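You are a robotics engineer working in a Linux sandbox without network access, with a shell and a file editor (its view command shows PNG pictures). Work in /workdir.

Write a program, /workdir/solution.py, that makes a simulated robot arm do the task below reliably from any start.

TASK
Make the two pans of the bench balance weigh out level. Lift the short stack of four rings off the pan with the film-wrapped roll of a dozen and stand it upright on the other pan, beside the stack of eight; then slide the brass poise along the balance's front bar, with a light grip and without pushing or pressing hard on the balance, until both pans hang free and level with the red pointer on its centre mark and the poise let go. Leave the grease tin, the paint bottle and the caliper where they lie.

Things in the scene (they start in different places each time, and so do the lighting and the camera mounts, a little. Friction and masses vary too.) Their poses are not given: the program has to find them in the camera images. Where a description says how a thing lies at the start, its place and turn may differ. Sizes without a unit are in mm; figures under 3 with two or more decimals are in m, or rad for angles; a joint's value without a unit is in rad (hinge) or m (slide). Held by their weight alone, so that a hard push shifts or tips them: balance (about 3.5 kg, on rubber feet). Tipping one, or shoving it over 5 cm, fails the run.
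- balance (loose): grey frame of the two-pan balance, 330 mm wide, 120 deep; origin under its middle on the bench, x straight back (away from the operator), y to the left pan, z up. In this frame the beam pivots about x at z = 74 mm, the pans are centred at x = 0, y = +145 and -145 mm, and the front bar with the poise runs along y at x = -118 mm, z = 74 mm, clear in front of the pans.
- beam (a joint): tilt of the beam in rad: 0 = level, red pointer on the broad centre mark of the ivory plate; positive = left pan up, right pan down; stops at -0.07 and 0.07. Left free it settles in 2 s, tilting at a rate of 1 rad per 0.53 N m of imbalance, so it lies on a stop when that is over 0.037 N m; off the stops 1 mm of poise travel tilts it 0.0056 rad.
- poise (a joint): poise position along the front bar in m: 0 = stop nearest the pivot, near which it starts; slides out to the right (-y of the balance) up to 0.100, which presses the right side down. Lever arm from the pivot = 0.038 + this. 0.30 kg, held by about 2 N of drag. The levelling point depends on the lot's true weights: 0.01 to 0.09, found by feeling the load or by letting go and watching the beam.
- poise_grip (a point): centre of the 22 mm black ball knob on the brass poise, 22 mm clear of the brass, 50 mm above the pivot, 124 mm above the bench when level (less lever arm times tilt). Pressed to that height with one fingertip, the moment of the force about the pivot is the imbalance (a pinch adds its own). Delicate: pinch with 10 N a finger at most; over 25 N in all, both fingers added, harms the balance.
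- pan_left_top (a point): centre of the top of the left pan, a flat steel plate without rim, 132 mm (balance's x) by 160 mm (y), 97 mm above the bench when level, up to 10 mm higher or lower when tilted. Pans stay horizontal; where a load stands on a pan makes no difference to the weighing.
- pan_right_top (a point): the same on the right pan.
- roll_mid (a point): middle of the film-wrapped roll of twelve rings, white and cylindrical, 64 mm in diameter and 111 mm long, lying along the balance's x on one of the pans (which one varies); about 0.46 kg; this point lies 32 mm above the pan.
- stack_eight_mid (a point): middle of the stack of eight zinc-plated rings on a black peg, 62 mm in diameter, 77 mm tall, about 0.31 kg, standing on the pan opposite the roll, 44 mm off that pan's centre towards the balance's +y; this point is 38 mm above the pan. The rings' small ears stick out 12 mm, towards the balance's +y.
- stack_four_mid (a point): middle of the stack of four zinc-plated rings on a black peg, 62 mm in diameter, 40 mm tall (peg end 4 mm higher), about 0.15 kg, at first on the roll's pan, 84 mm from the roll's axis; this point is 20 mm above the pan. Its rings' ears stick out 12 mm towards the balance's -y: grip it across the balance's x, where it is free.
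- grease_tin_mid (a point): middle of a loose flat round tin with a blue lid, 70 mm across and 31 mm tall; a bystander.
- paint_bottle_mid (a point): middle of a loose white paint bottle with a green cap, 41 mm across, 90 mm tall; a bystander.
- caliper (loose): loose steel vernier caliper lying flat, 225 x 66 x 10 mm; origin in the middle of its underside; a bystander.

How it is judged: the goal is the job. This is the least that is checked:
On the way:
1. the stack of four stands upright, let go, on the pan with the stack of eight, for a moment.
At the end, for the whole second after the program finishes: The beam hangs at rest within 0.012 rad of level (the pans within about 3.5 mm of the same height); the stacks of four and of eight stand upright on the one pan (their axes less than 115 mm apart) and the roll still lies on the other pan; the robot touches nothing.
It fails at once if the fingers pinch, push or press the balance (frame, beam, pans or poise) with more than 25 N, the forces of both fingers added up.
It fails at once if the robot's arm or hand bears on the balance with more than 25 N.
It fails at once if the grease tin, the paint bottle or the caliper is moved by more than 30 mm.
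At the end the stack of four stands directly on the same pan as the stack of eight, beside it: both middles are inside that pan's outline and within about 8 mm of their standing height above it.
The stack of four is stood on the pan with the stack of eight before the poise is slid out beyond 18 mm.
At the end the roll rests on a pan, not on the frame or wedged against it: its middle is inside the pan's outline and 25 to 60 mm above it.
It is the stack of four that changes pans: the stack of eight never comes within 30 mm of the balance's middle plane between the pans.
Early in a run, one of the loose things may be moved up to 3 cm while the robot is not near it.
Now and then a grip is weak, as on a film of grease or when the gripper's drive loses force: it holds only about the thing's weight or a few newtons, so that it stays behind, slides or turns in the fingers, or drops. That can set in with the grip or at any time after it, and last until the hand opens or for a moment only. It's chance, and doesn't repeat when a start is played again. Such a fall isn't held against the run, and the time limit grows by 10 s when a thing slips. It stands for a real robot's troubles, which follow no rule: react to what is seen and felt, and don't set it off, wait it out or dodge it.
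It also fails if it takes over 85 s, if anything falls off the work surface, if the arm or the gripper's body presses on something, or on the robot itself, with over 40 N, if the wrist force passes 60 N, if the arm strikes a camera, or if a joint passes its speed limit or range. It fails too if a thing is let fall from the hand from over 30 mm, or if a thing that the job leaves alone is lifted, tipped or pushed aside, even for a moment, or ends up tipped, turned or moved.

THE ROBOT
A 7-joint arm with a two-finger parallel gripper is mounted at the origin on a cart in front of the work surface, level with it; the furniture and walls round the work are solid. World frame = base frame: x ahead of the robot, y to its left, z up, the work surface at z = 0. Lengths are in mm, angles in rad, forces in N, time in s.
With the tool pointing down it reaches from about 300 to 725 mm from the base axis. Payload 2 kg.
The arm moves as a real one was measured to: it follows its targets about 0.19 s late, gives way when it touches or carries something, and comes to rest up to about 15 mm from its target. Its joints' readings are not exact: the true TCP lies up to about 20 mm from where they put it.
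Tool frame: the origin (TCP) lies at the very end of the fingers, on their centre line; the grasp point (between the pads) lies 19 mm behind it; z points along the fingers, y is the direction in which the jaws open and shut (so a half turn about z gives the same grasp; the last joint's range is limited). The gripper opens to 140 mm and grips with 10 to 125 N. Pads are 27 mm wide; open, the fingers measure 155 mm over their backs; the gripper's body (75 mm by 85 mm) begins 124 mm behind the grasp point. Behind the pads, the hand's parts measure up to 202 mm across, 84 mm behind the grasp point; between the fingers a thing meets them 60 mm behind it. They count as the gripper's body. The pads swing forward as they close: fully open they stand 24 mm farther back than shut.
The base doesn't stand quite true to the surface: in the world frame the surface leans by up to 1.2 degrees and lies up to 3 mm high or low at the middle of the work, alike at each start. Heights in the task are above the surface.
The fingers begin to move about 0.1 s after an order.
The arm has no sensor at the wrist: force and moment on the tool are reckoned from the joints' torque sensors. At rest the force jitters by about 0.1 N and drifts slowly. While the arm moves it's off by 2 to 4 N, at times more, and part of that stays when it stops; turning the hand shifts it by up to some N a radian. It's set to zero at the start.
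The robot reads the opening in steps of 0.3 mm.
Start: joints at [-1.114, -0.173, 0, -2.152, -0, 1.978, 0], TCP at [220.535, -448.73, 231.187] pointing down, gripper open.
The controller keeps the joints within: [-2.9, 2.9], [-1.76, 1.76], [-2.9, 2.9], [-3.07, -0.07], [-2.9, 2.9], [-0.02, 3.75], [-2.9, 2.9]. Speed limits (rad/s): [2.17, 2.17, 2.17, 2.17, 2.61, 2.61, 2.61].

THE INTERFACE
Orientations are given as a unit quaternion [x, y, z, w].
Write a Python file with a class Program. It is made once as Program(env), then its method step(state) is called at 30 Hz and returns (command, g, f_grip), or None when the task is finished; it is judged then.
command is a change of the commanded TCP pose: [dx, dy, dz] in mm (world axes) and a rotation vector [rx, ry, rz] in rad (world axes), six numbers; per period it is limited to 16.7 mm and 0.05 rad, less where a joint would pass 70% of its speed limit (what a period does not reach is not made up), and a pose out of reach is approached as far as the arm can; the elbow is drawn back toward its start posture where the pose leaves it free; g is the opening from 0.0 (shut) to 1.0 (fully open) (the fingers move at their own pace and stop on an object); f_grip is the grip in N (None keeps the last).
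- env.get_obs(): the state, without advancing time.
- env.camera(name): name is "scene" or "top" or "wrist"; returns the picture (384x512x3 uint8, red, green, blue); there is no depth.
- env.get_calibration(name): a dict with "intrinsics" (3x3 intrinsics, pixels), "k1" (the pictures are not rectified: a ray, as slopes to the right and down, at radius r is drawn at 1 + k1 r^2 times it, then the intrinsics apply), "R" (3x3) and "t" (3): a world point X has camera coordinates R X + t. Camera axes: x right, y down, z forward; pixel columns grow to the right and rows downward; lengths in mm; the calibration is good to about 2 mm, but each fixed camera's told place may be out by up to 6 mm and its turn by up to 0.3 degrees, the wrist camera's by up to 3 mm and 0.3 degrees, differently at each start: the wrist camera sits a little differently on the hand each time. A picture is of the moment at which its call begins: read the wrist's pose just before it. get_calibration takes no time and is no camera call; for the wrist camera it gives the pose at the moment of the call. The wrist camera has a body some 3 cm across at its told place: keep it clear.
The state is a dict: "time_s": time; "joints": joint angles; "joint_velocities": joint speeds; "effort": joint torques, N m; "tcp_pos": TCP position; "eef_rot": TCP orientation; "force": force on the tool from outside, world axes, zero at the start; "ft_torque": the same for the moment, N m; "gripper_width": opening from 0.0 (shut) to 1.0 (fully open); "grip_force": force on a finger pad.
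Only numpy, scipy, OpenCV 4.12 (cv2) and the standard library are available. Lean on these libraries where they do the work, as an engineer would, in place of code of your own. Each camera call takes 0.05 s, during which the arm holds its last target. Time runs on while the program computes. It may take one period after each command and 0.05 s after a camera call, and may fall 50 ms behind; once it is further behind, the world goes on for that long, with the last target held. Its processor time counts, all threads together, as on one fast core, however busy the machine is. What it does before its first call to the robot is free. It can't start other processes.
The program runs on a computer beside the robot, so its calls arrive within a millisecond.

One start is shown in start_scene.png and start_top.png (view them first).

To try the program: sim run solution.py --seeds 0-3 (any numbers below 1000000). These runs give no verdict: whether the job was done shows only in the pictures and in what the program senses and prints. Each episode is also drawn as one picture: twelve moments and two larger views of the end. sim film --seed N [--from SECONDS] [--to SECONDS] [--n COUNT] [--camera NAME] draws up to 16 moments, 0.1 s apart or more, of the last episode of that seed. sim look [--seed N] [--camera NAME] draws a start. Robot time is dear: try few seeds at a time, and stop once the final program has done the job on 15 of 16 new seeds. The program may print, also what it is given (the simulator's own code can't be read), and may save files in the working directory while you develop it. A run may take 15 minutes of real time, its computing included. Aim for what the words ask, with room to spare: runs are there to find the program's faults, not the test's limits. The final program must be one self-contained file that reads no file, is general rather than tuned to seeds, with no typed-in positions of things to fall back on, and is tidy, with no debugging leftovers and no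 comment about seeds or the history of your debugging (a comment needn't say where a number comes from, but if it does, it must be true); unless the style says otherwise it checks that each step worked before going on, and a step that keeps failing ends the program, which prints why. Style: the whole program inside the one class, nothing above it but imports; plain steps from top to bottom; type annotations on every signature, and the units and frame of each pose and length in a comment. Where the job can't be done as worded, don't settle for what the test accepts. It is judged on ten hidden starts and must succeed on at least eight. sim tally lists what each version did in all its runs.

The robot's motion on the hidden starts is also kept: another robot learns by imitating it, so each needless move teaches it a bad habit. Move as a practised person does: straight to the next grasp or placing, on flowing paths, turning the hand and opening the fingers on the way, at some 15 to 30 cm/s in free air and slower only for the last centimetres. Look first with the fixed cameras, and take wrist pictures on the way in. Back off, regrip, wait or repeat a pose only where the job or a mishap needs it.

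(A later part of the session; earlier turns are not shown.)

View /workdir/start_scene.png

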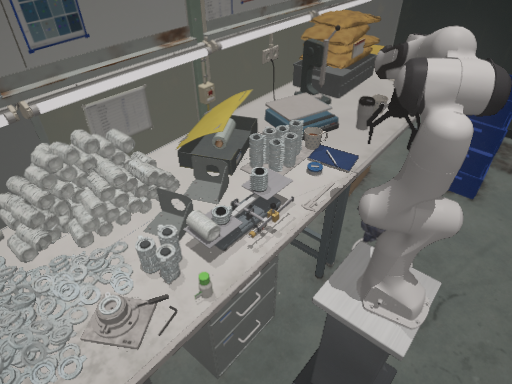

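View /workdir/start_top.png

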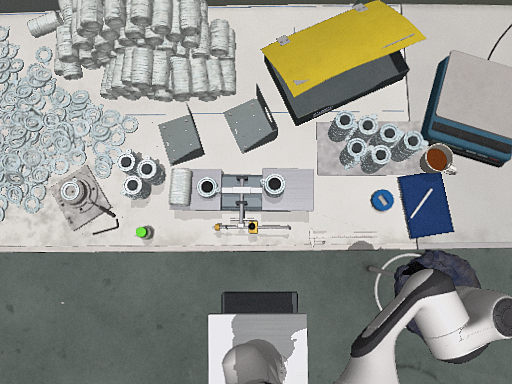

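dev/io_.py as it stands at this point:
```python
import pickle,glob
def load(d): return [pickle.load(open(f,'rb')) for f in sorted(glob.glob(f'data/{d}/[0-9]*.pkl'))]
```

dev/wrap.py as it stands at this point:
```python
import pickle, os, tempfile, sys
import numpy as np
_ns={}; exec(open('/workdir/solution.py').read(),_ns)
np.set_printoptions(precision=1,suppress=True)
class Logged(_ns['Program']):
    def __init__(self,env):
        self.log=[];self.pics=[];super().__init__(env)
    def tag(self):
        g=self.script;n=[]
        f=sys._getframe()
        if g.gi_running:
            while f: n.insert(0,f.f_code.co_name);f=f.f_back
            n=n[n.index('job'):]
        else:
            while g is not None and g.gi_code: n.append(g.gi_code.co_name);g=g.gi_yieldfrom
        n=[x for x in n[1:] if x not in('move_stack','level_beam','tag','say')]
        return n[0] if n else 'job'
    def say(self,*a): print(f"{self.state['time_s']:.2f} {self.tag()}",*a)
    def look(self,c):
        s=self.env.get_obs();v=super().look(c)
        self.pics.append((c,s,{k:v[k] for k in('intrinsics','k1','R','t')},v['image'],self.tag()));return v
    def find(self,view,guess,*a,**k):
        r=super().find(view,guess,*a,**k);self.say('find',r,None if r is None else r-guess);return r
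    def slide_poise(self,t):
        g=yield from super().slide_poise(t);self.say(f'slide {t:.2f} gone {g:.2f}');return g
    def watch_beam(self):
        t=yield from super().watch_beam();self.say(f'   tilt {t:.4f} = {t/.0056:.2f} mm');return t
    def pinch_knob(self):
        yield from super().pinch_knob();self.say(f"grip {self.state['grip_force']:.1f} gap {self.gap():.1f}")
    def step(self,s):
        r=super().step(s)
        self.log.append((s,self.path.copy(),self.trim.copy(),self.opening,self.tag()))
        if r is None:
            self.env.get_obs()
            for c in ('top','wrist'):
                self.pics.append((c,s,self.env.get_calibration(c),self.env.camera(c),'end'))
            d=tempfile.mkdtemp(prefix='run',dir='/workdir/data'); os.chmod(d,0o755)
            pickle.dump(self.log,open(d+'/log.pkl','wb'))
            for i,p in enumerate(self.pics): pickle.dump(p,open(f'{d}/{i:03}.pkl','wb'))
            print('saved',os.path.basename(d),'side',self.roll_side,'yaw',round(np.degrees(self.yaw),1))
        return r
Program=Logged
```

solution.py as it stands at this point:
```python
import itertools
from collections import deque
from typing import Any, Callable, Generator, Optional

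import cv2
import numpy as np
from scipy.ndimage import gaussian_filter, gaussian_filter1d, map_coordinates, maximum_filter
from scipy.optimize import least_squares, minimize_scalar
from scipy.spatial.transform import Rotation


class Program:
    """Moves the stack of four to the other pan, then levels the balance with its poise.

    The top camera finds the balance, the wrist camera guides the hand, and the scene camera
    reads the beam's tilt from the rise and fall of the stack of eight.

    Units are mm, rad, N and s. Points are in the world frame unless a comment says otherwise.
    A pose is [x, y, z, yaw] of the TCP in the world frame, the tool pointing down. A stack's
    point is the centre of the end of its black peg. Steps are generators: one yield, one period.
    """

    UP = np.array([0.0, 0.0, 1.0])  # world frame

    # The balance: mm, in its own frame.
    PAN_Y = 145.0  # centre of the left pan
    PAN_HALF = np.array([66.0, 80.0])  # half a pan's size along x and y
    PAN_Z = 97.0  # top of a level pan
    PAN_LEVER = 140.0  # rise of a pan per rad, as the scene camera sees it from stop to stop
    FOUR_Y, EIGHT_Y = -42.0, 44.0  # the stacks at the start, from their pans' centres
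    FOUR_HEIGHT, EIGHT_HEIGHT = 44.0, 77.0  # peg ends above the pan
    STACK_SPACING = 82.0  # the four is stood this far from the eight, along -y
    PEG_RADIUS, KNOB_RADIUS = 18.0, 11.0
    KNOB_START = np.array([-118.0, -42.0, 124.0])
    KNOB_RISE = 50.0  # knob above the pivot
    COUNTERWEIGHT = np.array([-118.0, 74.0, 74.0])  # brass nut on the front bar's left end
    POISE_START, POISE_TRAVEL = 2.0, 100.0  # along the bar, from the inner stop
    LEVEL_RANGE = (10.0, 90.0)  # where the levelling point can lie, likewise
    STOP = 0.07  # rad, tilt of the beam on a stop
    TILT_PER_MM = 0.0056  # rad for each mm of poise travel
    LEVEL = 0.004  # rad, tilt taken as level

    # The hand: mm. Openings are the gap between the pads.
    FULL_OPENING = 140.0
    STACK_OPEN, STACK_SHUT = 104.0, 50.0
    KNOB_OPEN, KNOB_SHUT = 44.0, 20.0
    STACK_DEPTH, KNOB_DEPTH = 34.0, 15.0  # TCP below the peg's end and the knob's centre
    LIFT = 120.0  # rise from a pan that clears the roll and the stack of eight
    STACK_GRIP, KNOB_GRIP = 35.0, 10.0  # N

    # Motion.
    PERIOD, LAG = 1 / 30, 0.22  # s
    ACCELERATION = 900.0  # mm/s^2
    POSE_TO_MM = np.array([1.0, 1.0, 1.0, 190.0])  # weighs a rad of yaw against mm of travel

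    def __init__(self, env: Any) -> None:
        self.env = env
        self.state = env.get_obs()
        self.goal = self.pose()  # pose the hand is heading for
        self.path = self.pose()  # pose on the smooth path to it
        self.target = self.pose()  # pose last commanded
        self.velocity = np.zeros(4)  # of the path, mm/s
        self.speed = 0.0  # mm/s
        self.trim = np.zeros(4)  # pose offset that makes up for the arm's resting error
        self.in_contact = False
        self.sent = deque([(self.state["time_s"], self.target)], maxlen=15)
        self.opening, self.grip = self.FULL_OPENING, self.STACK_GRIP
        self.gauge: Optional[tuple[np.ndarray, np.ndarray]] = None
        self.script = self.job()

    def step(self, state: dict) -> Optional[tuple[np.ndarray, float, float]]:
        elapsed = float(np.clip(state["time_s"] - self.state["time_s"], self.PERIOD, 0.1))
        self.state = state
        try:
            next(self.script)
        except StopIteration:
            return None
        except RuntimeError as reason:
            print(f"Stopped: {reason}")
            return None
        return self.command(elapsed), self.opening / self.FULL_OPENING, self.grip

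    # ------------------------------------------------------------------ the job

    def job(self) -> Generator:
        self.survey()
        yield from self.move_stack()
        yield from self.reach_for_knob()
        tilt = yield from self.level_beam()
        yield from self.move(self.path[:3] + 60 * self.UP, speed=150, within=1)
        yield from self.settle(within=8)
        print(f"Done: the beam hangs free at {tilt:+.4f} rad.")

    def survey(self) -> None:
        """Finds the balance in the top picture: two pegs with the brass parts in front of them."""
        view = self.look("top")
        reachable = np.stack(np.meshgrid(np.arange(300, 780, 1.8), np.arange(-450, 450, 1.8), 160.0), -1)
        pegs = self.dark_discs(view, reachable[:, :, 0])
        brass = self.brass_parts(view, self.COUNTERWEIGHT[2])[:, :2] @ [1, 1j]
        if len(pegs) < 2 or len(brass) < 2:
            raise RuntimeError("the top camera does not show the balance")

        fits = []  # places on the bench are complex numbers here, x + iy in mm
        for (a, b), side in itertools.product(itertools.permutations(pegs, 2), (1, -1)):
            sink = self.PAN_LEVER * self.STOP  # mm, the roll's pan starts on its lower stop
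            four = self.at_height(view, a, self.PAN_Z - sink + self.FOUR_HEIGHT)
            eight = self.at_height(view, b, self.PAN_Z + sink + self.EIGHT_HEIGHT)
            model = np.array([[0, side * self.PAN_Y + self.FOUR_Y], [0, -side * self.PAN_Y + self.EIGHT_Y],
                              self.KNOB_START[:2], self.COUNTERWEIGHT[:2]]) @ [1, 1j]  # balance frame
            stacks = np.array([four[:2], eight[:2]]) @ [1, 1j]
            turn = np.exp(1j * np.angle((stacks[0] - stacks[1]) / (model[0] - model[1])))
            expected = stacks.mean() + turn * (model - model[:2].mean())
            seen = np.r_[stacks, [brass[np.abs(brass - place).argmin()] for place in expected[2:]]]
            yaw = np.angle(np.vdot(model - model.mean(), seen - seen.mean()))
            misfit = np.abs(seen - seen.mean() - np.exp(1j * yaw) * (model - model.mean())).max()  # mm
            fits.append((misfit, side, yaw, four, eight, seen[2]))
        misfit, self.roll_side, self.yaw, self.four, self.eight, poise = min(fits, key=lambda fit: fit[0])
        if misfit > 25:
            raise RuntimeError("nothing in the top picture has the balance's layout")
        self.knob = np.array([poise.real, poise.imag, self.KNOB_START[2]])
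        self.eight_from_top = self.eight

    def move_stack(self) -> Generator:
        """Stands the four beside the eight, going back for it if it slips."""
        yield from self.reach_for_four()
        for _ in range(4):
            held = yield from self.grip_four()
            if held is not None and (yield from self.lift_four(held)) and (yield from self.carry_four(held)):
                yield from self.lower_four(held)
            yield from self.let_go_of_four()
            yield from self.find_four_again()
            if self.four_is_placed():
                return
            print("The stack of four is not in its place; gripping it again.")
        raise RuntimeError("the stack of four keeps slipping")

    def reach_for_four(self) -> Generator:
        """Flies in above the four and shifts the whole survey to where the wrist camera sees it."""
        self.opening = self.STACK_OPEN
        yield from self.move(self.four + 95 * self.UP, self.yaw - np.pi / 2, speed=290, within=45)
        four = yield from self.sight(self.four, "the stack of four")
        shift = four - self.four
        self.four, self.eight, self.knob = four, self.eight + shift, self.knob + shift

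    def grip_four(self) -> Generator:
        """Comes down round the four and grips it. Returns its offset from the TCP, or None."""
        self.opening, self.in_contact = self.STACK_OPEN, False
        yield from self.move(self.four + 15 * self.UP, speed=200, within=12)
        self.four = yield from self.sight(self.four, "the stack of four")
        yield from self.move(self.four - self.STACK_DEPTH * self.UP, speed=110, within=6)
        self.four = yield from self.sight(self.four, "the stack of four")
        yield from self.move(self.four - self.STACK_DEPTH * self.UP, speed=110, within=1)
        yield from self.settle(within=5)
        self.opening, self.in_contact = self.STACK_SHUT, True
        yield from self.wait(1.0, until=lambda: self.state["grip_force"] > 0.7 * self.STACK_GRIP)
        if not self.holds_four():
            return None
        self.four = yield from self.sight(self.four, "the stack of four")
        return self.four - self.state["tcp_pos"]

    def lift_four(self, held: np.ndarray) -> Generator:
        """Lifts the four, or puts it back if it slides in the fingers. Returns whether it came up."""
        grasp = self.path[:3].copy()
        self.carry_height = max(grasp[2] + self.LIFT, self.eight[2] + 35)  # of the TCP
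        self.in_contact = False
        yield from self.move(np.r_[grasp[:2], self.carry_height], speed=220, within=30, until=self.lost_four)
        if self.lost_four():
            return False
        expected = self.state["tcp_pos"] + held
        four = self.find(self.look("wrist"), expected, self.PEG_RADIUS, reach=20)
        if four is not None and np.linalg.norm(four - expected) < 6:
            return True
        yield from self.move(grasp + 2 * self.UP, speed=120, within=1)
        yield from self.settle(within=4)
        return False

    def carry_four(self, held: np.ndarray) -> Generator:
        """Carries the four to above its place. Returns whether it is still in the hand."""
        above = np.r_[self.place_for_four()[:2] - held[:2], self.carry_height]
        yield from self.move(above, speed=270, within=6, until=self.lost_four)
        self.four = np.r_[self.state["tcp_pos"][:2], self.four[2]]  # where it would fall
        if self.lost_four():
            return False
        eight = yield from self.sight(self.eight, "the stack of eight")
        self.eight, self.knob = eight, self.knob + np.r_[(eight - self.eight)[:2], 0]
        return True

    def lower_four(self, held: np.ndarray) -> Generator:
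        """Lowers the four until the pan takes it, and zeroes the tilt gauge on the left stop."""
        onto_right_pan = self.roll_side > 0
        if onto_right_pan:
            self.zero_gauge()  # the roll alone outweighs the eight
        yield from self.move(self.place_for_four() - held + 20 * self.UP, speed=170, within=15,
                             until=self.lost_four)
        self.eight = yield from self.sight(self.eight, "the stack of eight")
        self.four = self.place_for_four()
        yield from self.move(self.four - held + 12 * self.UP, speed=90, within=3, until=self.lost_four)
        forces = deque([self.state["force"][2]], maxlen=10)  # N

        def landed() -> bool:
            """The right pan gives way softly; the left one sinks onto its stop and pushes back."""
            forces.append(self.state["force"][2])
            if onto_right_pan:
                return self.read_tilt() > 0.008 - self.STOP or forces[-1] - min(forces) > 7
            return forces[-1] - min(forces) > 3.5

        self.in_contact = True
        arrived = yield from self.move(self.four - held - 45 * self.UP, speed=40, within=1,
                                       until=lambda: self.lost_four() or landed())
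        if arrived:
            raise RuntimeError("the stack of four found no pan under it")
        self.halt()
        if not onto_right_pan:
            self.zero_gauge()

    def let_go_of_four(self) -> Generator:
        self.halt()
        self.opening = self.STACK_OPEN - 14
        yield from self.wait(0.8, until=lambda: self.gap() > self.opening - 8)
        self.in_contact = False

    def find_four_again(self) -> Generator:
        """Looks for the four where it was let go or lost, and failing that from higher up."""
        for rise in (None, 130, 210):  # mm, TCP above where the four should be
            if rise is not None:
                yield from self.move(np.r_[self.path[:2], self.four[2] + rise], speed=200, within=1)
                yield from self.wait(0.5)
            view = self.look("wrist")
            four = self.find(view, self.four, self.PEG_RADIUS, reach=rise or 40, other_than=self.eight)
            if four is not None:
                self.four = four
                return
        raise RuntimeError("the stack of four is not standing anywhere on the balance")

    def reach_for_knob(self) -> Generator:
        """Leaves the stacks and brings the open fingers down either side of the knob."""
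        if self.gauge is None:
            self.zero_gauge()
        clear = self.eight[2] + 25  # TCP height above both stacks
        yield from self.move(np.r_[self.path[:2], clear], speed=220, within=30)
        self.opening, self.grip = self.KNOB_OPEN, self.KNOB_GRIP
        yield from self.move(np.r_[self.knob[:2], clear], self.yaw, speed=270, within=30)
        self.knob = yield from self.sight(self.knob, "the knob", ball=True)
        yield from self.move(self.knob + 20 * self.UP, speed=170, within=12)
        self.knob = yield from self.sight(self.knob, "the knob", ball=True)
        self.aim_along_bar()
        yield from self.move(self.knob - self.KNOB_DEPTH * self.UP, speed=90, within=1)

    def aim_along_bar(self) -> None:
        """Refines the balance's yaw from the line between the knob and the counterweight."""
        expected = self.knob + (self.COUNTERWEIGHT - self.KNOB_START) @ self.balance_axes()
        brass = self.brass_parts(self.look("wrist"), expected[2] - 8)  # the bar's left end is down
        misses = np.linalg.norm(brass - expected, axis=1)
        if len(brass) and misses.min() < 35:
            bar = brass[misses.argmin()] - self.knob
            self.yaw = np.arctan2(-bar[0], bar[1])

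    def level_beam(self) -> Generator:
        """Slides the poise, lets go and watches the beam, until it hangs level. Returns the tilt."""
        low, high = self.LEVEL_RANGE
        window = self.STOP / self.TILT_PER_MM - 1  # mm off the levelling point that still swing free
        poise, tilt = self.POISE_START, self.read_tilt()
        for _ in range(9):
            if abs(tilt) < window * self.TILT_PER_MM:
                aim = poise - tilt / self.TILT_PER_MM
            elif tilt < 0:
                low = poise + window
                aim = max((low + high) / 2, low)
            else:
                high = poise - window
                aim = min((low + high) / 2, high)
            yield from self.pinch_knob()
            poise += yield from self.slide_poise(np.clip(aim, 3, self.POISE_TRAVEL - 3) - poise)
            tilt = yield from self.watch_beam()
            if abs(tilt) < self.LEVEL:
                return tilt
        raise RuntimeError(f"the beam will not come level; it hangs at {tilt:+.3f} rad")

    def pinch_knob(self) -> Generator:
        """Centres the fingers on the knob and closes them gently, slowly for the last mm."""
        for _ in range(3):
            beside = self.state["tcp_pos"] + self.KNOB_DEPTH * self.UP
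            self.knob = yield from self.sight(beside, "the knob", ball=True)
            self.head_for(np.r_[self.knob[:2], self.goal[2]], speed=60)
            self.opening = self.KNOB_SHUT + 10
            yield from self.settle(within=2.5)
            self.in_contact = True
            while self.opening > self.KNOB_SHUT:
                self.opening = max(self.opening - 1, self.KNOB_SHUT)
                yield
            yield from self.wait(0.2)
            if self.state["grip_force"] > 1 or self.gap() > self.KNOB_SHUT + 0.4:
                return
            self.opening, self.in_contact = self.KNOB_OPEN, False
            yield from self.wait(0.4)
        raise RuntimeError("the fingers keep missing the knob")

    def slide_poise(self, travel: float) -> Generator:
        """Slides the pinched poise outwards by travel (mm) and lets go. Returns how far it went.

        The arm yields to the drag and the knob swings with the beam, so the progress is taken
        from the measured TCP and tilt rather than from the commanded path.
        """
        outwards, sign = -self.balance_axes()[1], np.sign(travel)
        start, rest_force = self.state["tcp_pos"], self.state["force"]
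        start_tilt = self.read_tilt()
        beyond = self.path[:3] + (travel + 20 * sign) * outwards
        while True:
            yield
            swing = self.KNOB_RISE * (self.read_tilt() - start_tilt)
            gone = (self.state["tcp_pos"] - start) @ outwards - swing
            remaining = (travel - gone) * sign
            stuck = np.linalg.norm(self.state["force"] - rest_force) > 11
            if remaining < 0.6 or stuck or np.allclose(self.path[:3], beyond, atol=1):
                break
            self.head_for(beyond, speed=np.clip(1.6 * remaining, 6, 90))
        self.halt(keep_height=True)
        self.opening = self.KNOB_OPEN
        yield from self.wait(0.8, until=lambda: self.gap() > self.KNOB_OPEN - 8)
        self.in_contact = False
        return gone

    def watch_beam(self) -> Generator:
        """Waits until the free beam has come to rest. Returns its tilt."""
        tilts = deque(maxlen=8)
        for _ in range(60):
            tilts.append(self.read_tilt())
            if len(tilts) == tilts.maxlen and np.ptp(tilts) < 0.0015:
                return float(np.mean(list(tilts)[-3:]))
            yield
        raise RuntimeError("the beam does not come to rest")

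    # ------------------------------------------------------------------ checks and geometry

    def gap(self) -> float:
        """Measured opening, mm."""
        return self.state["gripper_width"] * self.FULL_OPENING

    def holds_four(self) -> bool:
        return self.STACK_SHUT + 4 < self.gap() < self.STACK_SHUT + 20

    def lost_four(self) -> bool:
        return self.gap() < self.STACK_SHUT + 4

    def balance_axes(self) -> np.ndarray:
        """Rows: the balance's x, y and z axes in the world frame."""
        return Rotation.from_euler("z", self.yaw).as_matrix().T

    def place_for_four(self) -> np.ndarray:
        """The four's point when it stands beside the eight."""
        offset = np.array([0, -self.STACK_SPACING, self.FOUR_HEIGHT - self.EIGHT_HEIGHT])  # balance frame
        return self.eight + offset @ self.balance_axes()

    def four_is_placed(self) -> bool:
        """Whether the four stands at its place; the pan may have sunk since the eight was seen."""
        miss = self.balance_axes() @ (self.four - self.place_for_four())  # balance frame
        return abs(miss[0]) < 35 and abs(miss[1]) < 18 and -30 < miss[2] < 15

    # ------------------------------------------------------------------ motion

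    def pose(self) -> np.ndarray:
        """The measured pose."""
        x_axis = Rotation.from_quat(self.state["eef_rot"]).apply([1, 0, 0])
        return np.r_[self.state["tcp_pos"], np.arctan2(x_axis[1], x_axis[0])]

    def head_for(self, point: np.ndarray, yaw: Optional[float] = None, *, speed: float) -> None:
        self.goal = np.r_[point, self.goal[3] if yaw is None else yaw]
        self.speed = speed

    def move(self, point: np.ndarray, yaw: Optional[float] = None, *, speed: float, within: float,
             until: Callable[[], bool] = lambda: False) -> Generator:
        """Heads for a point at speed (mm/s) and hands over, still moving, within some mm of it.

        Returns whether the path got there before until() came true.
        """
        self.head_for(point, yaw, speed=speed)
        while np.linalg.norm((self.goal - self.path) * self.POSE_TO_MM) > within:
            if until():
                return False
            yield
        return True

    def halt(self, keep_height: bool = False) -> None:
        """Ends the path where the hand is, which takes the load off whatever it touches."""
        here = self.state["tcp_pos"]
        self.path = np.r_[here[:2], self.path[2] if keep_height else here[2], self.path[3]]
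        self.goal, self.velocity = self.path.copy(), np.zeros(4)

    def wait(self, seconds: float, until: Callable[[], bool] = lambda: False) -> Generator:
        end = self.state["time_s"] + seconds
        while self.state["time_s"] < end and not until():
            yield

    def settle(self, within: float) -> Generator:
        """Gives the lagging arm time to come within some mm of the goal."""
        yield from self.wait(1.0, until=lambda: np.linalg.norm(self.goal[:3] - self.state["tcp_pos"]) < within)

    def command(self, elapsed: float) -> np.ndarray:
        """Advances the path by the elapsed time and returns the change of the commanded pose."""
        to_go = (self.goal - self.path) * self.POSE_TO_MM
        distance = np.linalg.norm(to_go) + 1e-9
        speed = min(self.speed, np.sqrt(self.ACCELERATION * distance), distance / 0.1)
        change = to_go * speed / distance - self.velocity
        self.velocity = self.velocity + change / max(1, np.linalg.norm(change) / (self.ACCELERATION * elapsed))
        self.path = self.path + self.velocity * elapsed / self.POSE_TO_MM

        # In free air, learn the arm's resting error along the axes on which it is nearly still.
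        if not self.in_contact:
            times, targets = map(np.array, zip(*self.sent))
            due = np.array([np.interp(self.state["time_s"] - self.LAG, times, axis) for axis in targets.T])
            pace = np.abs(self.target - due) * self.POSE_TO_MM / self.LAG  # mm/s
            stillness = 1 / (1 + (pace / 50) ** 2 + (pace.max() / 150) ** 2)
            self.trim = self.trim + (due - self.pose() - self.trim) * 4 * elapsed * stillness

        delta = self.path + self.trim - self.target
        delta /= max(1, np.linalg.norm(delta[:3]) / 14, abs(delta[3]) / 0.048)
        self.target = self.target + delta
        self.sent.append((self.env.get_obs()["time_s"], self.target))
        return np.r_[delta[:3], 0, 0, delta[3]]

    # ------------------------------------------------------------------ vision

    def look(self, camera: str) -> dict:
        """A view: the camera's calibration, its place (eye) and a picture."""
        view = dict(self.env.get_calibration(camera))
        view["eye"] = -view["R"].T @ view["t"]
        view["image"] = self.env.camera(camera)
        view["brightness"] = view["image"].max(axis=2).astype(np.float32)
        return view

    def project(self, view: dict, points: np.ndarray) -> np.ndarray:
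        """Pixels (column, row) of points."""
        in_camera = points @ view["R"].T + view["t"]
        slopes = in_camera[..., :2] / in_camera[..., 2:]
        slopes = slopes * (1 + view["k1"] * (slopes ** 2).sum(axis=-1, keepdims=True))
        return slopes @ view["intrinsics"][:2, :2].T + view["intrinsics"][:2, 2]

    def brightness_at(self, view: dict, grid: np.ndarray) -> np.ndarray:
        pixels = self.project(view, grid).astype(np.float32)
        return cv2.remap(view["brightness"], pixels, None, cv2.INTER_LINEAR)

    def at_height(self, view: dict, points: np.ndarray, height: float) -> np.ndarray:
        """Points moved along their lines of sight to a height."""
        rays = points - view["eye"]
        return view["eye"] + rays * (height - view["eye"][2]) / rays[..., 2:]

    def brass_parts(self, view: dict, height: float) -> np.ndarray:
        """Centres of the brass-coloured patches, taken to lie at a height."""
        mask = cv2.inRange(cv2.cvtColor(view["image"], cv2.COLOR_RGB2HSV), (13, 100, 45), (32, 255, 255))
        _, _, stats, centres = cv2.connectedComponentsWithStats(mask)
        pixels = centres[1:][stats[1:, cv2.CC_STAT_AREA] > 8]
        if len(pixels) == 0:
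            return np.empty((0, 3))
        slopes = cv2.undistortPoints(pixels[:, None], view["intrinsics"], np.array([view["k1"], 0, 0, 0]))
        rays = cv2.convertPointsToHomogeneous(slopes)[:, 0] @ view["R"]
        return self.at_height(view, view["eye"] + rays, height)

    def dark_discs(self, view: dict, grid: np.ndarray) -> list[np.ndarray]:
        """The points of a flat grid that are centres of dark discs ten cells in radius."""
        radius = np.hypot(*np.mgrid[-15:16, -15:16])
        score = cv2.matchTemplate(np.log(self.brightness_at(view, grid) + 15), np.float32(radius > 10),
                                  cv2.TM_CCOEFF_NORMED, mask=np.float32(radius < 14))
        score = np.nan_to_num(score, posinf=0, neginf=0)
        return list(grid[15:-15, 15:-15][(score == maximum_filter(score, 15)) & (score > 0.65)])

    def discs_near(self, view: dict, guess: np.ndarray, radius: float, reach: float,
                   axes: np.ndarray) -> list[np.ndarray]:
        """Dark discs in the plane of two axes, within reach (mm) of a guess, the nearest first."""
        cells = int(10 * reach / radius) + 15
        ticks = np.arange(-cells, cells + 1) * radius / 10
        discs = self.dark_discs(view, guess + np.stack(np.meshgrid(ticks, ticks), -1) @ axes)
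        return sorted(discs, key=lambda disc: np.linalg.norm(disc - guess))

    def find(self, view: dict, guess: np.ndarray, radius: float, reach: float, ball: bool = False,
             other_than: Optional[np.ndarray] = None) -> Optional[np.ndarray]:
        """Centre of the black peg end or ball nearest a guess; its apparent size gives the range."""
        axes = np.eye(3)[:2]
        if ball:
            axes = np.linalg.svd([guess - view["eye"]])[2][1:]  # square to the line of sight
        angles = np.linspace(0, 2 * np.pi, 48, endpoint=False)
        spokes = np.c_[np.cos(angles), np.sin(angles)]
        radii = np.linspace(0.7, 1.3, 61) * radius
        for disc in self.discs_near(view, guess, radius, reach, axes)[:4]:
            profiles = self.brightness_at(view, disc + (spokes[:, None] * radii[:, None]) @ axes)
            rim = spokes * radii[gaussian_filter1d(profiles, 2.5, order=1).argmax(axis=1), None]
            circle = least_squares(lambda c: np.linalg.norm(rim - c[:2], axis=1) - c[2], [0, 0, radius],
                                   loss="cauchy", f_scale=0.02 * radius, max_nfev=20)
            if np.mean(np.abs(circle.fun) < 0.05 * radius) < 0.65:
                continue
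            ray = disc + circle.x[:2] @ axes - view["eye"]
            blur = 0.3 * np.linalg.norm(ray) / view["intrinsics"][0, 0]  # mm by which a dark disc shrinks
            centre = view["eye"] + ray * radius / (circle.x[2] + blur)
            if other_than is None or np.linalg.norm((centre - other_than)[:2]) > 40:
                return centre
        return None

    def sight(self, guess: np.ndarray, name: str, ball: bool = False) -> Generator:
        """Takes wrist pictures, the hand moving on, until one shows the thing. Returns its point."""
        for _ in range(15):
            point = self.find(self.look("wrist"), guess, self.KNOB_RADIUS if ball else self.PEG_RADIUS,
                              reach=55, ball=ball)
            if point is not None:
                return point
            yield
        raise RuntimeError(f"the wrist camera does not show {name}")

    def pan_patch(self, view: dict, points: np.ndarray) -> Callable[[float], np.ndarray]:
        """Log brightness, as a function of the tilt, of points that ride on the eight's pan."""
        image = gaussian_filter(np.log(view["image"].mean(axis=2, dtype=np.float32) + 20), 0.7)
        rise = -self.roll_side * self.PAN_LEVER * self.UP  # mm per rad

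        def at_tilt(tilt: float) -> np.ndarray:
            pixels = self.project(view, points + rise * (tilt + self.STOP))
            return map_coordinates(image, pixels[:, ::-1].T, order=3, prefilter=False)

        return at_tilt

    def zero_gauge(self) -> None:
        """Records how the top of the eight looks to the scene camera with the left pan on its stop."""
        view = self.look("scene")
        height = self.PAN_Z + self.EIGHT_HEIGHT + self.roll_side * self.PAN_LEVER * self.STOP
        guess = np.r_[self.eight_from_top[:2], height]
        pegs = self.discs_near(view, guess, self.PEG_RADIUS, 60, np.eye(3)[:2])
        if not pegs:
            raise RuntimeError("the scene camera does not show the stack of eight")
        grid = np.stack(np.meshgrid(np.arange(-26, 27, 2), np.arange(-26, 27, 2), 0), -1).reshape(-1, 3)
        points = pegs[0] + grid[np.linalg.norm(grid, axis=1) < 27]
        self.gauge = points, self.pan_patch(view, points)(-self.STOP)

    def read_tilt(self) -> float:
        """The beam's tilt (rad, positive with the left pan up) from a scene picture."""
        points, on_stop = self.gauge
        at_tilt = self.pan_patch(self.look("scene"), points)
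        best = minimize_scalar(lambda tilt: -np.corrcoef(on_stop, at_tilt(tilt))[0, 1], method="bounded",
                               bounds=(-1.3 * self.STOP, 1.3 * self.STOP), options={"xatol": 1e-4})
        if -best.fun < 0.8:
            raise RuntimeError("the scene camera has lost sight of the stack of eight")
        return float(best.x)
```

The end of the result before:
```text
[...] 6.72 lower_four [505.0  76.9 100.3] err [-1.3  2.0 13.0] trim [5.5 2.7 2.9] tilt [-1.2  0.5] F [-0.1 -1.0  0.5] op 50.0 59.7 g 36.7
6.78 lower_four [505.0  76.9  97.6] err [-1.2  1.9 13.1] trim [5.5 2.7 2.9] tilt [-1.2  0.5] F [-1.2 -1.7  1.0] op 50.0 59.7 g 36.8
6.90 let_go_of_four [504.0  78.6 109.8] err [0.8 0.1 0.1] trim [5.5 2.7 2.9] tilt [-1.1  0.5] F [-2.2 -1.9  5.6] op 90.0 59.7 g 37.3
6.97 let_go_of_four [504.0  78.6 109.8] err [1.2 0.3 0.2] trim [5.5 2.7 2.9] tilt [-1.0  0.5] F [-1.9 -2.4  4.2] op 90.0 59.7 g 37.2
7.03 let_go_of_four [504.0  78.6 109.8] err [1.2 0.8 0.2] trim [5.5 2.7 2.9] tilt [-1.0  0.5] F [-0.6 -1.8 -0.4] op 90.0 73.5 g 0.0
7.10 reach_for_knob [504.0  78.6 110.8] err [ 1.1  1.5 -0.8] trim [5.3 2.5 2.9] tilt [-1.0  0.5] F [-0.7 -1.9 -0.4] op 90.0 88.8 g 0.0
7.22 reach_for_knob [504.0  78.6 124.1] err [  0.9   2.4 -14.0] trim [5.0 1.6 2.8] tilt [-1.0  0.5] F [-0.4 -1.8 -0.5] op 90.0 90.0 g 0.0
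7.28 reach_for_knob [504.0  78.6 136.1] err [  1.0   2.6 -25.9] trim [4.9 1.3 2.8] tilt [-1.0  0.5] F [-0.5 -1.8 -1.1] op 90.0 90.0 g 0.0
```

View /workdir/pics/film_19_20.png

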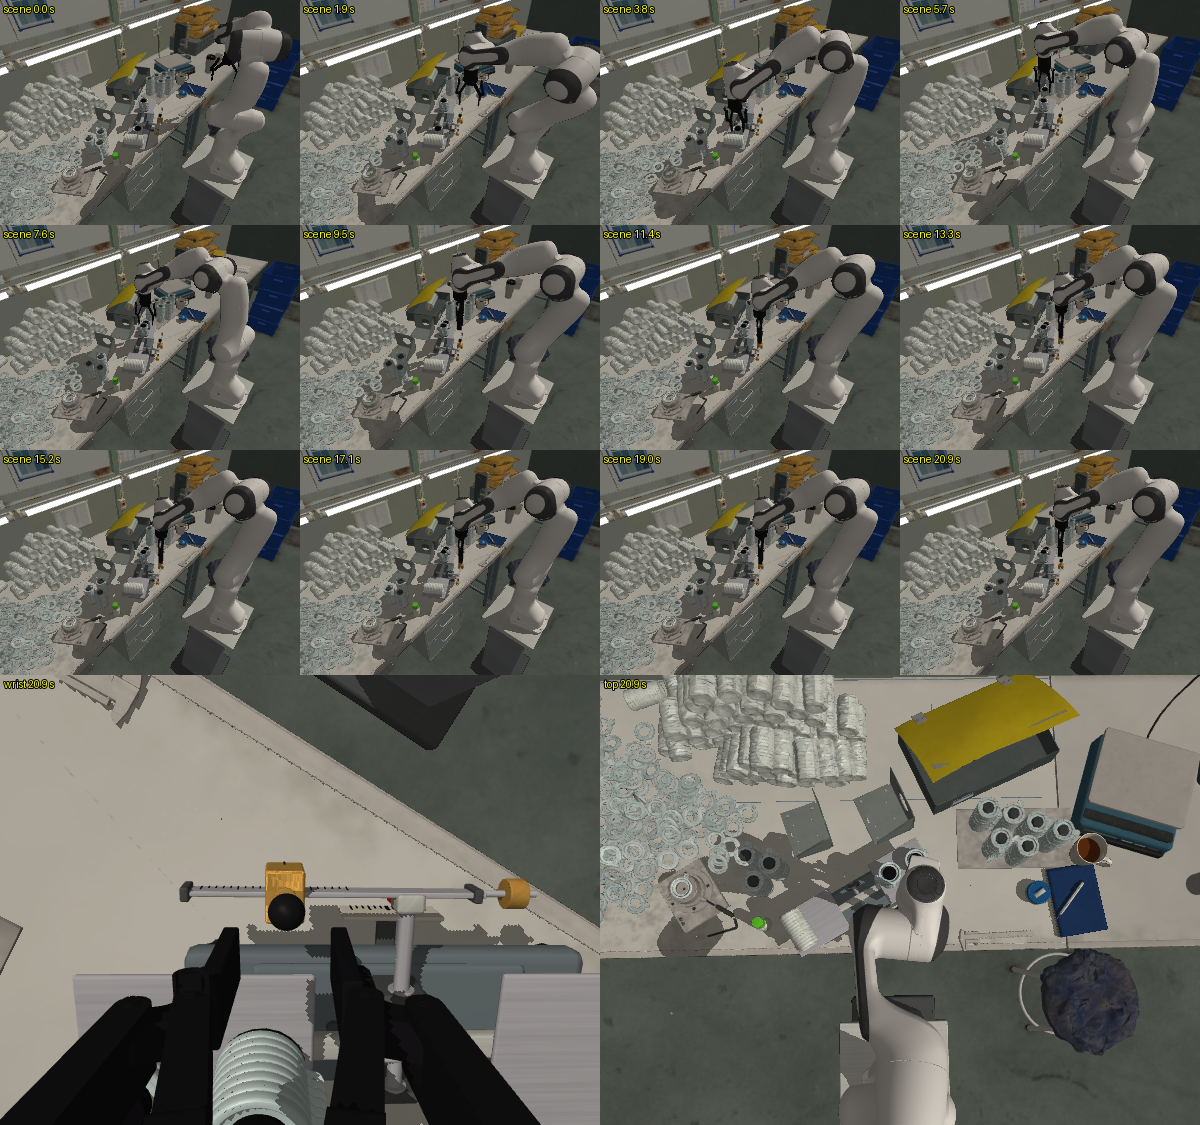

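```bash
cd /workdir; python3 - <<'E'
s=open('solution.py').read()
def rep(a,b):
    global s
    assert s.count(a)==1,a
    s=s.replace(a,b)
rep("""    KNOB_OPEN, KNOB_SHUT = 44.0, 20.0
    STACK_DEPTH, KNOB_DEPTH = 34.0, 15.0""","""    KNOB_OPEN, KNOB_SHUT = 44.0, 19.5
    STACK_DEPTH, KNOB_DEPTH = 34.0, 14.0""")
rep("""    POISE_START, POISE_TRAVEL""","""    POISE_LEVER = 38.0  # from the pivot to the poise on its inner stop
    POISE_START, POISE_TRAVEL""")
rep("""        self.four = yield from self.sight(self.four, "the stack of four")
        return self.four - self.state["tcp_pos"]
""","""        self.four = yield from self.sight(self.four, "the stack of four")
        held = self.four - self.state["tcp_pos"]
        self.side_error = held @ self.balance_axes()[0]  # the jaws have centred the stack
        return held
""")
rep("""        self.gauge: Optional""","""        self.side_error = 0.0  # mm by which the wrist camera misplaces things along the tool's -y
        self.gauge: Optional""")
rep("""        self.opening, self.grip = self.KNOB_OPEN, self.KNOB_GRIP
        yield from self.move(np.r_[self.knob[:2], clear], self.yaw, speed=270, within=30)
""","""        yield from self.move(np.r_[self.knob[:2], clear], self.yaw, speed=270, within=250)
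        self.opening, self.grip = self.KNOB_OPEN, self.KNOB_GRIP
        yield from self.move(np.r_[self.knob[:2], clear], speed=270, within=30)
""")
rep("""        yield from self.move(self.knob + 20 * self.UP, speed=170, within=12)""","""        yield from self.move(self.knob + 25 * self.UP, speed=170, within=10)""")
rep("""        yield from self.move(self.knob - self.KNOB_DEPTH * self.UP, speed=90, within=1)
""","""        yield from self.move(self.knob - self.KNOB_DEPTH * self.UP, speed=90, within=2)
""")
rep("""        poise, tilt = self.POISE_START, self.read_tilt()
""","""        poise, tilt = self.POISE_START, self.read_tilt()
        if tilt < 0.003 - self.STOP:
            self.zero_gauge()  # still on the stop, and now clear of the hand's shadow
""")
rep("yield from self.pinch_knob()","yield from self.pinch_knob(sag=(self.POISE_LEVER + poise) * tilt)")
a=s.index("    def pinch_knob");b=s.index("    def slide_poise")
s=s[:a]+'''    def pinch_knob(self, sag: float) -> Generator:
        """Centres the fingers on the knob, sag mm below its level height, and closes them lightly."""
        for _ in range(3):
            between_pads = self.state["tcp_pos"] + self.KNOB_DEPTH * self.UP
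            knob = yield from self.sight(between_pads, "the knob", ball=True)
            self.head_for(knob + np.array([0, -self.side_error, sag - self.KNOB_DEPTH]) @ self.balance_axes(),
                          speed=60)
            self.opening = 2 * self.KNOB_RADIUS + 8
            yield from self.settle(within=2.5)
            self.in_contact = True
            while self.opening > self.KNOB_SHUT and self.state["grip_force"] < 2.5:
                self.opening -= 1.0 if self.opening > 2 * self.KNOB_RADIUS else 0.1
                yield
            if self.gap() > self.KNOB_SHUT + 0.8:
                return
            self.opening, self.in_contact = self.KNOB_OPEN, False
            yield from self.wait(0.4)
        raise RuntimeError("the fingers keep missing the knob")

'''+s[b:]
rep("""        beyond = self.path[:3] + (travel + 20 * sign) * outwards
        while True:
            yield
""","""        beyond = self.path[:3] + (travel + 20 * sign) * outwards
        yield from self.move(beyond, speed=40, within=abs(travel) + 17)  # takes up the arm's give
        while True:
""")
rep("""remaining < 0.6 or""","""remaining < 0.15 or""")
rep("""np.clip(1.6 * remaining, 6, 90))
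""","""np.clip(1.7 * remaining, 7, 100))
            yield
""")
open('solution.py','w').write(s)

s=open('dev/wrap.py').read()
rep("""    def pinch_knob(self):
        yield from super().pinch_knob();self.say(f"grip {self.state['grip_force']:.1f} gap {self.gap():.1f}")""",
"""    def pinch_knob(self,sag):
        self.say(f'sag {sag:.1f} side_err {self.side_error:.1f}')
        yield from super().pinch_knob(sag)
    def zero_gauge(self):
        if self.gauge is not None: self.say(f'rezero from {self.read_tilt():.4f}')
        super().zero_gauge()
    def discs_near(self,view,guess,radius,reach,axes):
        r=super().discs_near(view,guess,radius,reach,axes)
        if reach==60: self.say('gauge candidates',*[(x-guess)[:2] for x in r])
        return r
    pitch=0;pitched=0
    def job(self):
        yield from super().job()
        self.say('peak grip on knob',max(l[0]['grip_force'] for l in self.log if l[4] in('pinch_knob','slide_poise')))
        ax=self.balance_axes();self.opening=140;self.pitch=0.35
        yield from self.move(self.knob+np.array([-55,46,35])@ax,speed=150,within=1)
        yield from self.wait(0.9)
        self.say(f'final gauge {self.read_tilt():.4f}');self.look('wrist')
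    def command(self,e):
        c=super().command(e);d=min(0.02,self.pitch-self.pitched);self.pitched+=d
        c[3:]+=-d*self.balance_axes()[1];return c""")
rep("""r=super().find(view,guess,*a,**k);self.say('find',r,None if r is None else r-guess);return r""","""r=super().find(view,guess,*a,**k)
        if r is None or np.linalg.norm(r-guess)>14: self.say('find',r,None if r is None else r-guess)
        return r""")
open('dev/wrap.py','w').write(s)
E
sim run dev/wrap.py --seeds 4-7 | tee /tmp/o
cat > dev/ends.py <<'E'
import sys,re;sys.path.insert(0,'dev')
from io_ import *;import cv2,numpy as np
ds=re.findall(r'saved (\S+)',open('/tmp/o').read());rows=[]
for d in ds:
    P=load(d);w=[p for p in P if p[0]=='wrist'][-1][3];t=[p[3] for p in P if p[0]=='top']
    f=w.astype(int);red=(f[...,0]>1.8*f[...,1])&(f[...,0]>50)&(f[...,1]<1.5*f[...,2]+8)
    y,x=[int(np.median(a)) for a in np.nonzero(red)] if red.any() else (192,256)
    z=cv2.resize(w[max(y-17,0):y+18,max(x-45,0):x+45],(720,280),interpolation=cv2.INTER_CUBIC)
    z=(255*(z/z.max())**.7).astype(np.uint8)
    rows.append(np.hstack([z]+[cv2.resize(a[110:270,120:420],(420,280)) for a in (t[0],t[-1])])[...,::-1])
cv2.imwrite('m.png',np.vstack(rows))
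E
python3 dev/ends.py
```

View /workdir/m.png

```text
seed 4: stopped at 20.28 s: the program stopped with an error, or used up its computing time (20.28 s)
  peaks (forces smoothed over 0.04 s; joint_speed as a share of its limit): {'wrist_N': 6.23, 'joint_speed': 0.55}
  printed:
    Traceback (most recent call last):
      File "/workdir/dev/wrap.py", line 52, in step
        r=super().step(s)
      File "<string>", line 77, in step
      File "/workdir/dev/wrap.py", line 43, in job
        self.say('peak grip on knob',max(l[0]['grip_force'] for l in self.log if l[4] in('pinch_knob','slide_poise')))
                                     ~~~^^^^^^^^^^^^^^^^^^^^^^^^^^^^^^^^^^^^^^^^^^^^^^^^^^^^^^^^^^^^^^^^^^^^^^^^^^^^^
    ValueError: max() iterable argument is empty
    1.62 job find [ 603.7 -198.6  149. ] [  7.8 -17.8  17.8]
    5.03 job find None None
    5.12 job find [515.  162.1 186.1] [  9.    4.9 -15.5]
    6.88 job gauge candidates [0.  3.6] [ -5.4 -48.6]
    10.03 job sag -2.7 side_err 0.7
    10.03 job find [456.5 -85.5 129.6] [  1.7   4.7 -15. ]
    13.05 job slide 49.75 gone 49.71
    14.63 job    tilt -0.0585 = -10.44 mm
    14.63 job sag -5.2 side_err 0.7
    18.10 job slide 10.44 gone 10.62
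    19.60 job    tilt 0.0035 = 0.63 mm
    Done: the beam hangs free at +0.0035 rad.
seed 5: stopped at 42.10 s: the program stopped with an error, or used up its computing time (42.1 s)
  peaks (forces smoothed over 0.04 s; joint_speed as a share of its limit): {'wrist_N': 5.52, 'joint_speed': 0.44}
  printed:
    Traceback (most recent call last):
      File "/workdir/dev/wrap.py", line 52, in step
        r=super().step(s)
      File "<string>", line 77, in step
      File "/workdir/dev/wrap.py", line 43, in job
        self.say('peak grip on knob',max(l[0]['grip_force'] for l in self.log if l[4] in('pinch_knob','slide_poise')))
                                     ~~~^^^^^^^^^^^^^^^^^^^^^^^^^^^^^^^^^^^^^^^^^^^^^^^^^^^^^^^^^^^^^^^^^^^^^^^^^^^^^
    ValueError: max() iterable argument is empty
    2.32 job find [552.6 117.7 141. ] [ 11.5 -10.9   9.8]
    5.83 job gauge candidates [7.2 1.8]
    10.37 job sag -2.5 side_err 1.5
    13.07 job slide 11.35 gone 11.44
    13.65 job    tilt -0.0613 = -10.94 mm
    13.65 job sag -3.2 side_err 1.5
    16.30 job slide 10.94 gone 11.09
    16.97 job    tilt -0.0632 = -11.29 mm
    16.97 job sag -4.0 side_err 1.5
    19.62 job slide 11.29 gone 11.62
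    20.37 job    tilt -0.0674 = -12.03 mm
    20.37 job sag -5.0 side_err 1.5
    23.58 job slide 32.68 gone 32.88
    25.67 job    tilt 0.0462 = 8.25 mm
    25.67 job sag 4.9 side_err 1.5
    28.95 job slide -8.25 gone -8.51
    30.28 job    tilt -0.0070 = -1.24 mm
    30.28 job sag -0.7 side_err 1.5
    33.68 job slide 1.24 gone 1.37
    34.93 job    tilt 0.0059 = 1.05 mm
    34.93 job sag 0.6 side_err 1.5
    36.83 job slide -1.05 gone -1.12
    37.67 job    tilt -0.0060 = -1.06 mm
    37.67 job sag -0.6 side_err 1.5
    40.15 job slide 1.06 gone 1.01
    41.48 job    tilt -0.0001 = -0.02 mm
    Done: the beam hangs free at -0.0001 rad.
seed 6: stopped at 26.22 s: the program stopped with an error, or used up its computing time (26.22 s, 0.05 s of it while the program computed)
  peaks (forces smoothed over 0.04 s; joint_speed as a share of its limit): {'wrist_N': 5.55, 'joint_speed': 0.41}
  printed:
    Traceback (most recent call last):
      File "/workdir/dev/wrap.py", line 52, in step
        r=super().step(s)
      File "<string>", line 77, in step
      File "/workdir/dev/wrap.py", line 43, in job
        self.say('peak grip on knob',max(l[0]['grip_force'] for l in self.log if l[4] in('pinch_knob','slide_poise')))
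                                     ~~~^^^^^^^^^^^^^^^^^^^^^^^^^^^^^^^^^^^^^^^^^^^^^^^^^^^^^^^^^^^^^^^^^^^^^^^^^^^^^
    ValueError: max() iterable argument is empty
    2.13 job find [565.8  28.9 143.6] [  8.3 -13.7  12.4]
    5.62 job gauge candidates [7.2 0. ]
    10.15 job rezero from -0.0734
    10.15 job gauge candidates [9. 0.]
    10.15 job sag -3.0 side_err 1.7
    10.15 job find [ 434.8 -100.3  133. ] [  1.5   5.  -14.3]
    13.43 job slide 49.75 gone 49.94
    14.77 job    tilt -0.0705 = -12.59 mm
    14.77 job sag -6.3 side_err 1.7
    18.28 job slide 24.78 gone 24.85
    19.78 job    tilt 0.0619 = 11.05 mm
    19.78 job sag 7.1 side_err 1.7
    23.55 job slide -11.05 gone -11.16
    25.63 job    tilt -0.0010 = -0.18 mm
    Done: the beam hangs free at -0.0010 rad.
seed 7: stopped at 24.98 s: the program stopped with an error, or used up its computing time (24.98 s)
  peaks (forces smoothed over 0.04 s; joint_speed as a share of its limit): {'wrist_N': 5.64, 'joint_speed': 0.55}
  printed:
    Traceback (most recent call last):
      File "/workdir/dev/wrap.py", line 52, in step
        r=super().step(s)
      File "<string>", line 77, in step
      File "/workdir/dev/wrap.py", line 43, in job
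        self.say('peak grip on knob',max(l[0]['grip_force'] for l in self.log if l[4] in('pinch_knob','slide_poise')))
                                     ~~~^^^^^^^^^^^^^^^^^^^^^^^^^^^^^^^^^^^^^^^^^^^^^^^^^^^^^^^^^^^^^^^^^^^^^^^^^^^^^
    ValueError: max() iterable argument is empty
    1.78 job find [ 617.6 -147.4  149.8] [ -0.5 -18.   18.6]
    5.20 job find None None
    5.28 job find [535.8 219.6 191.1] [ 13.3   5.9 -11.3]
    7.02 job gauge candidates [-12.6   7.2] [-21.6 -48.6]
    7.30 job find [554.3 144.1 140.9] [ -0.3   0.9 -16. ]
    10.23 job sag -2.4 side_err -0.0
    12.88 job slide 10.54 gone 10.69
    13.55 job    tilt -0.0591 = -10.55 mm
    13.55 job sag -3.0 side_err -0.0
    16.03 job slide 10.55 gone 10.93
    16.87 job    tilt -0.0587 = -10.48 mm
    16.87 job sag -3.6 side_err -0.0
    19.27 job slide 10.48 gone 10.78
    20.60 job    tilt -0.0298 = -5.33 mm
    20.60 job sag -2.2 side_err -0.0
    22.83 job slide 5.33 gone 5.19
    24.33 job    tilt 0.0021 = 0.37 mm
    Done: the beam hangs free at +0.0021 rad.
seed 4 drawn, picture: /workdir/pics/film_24_4.png
seed 5 drawn, picture: /workdir/pics/film_24_5.png
seed 6 drawn, picture: /workdir/pics/film_24_6.png
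seed 7 drawn, picture: /workdir/pics/film_24_7.png
4 run
Traceback (most recent call last):
  File "/workdir/dev/ends.py", line 11, in <module>
    cv2.imwrite('m.png',np.vstack(rows))
                        ~~~~~~~~~^^^^^^
ValueError: need at least one array to concatenate
```

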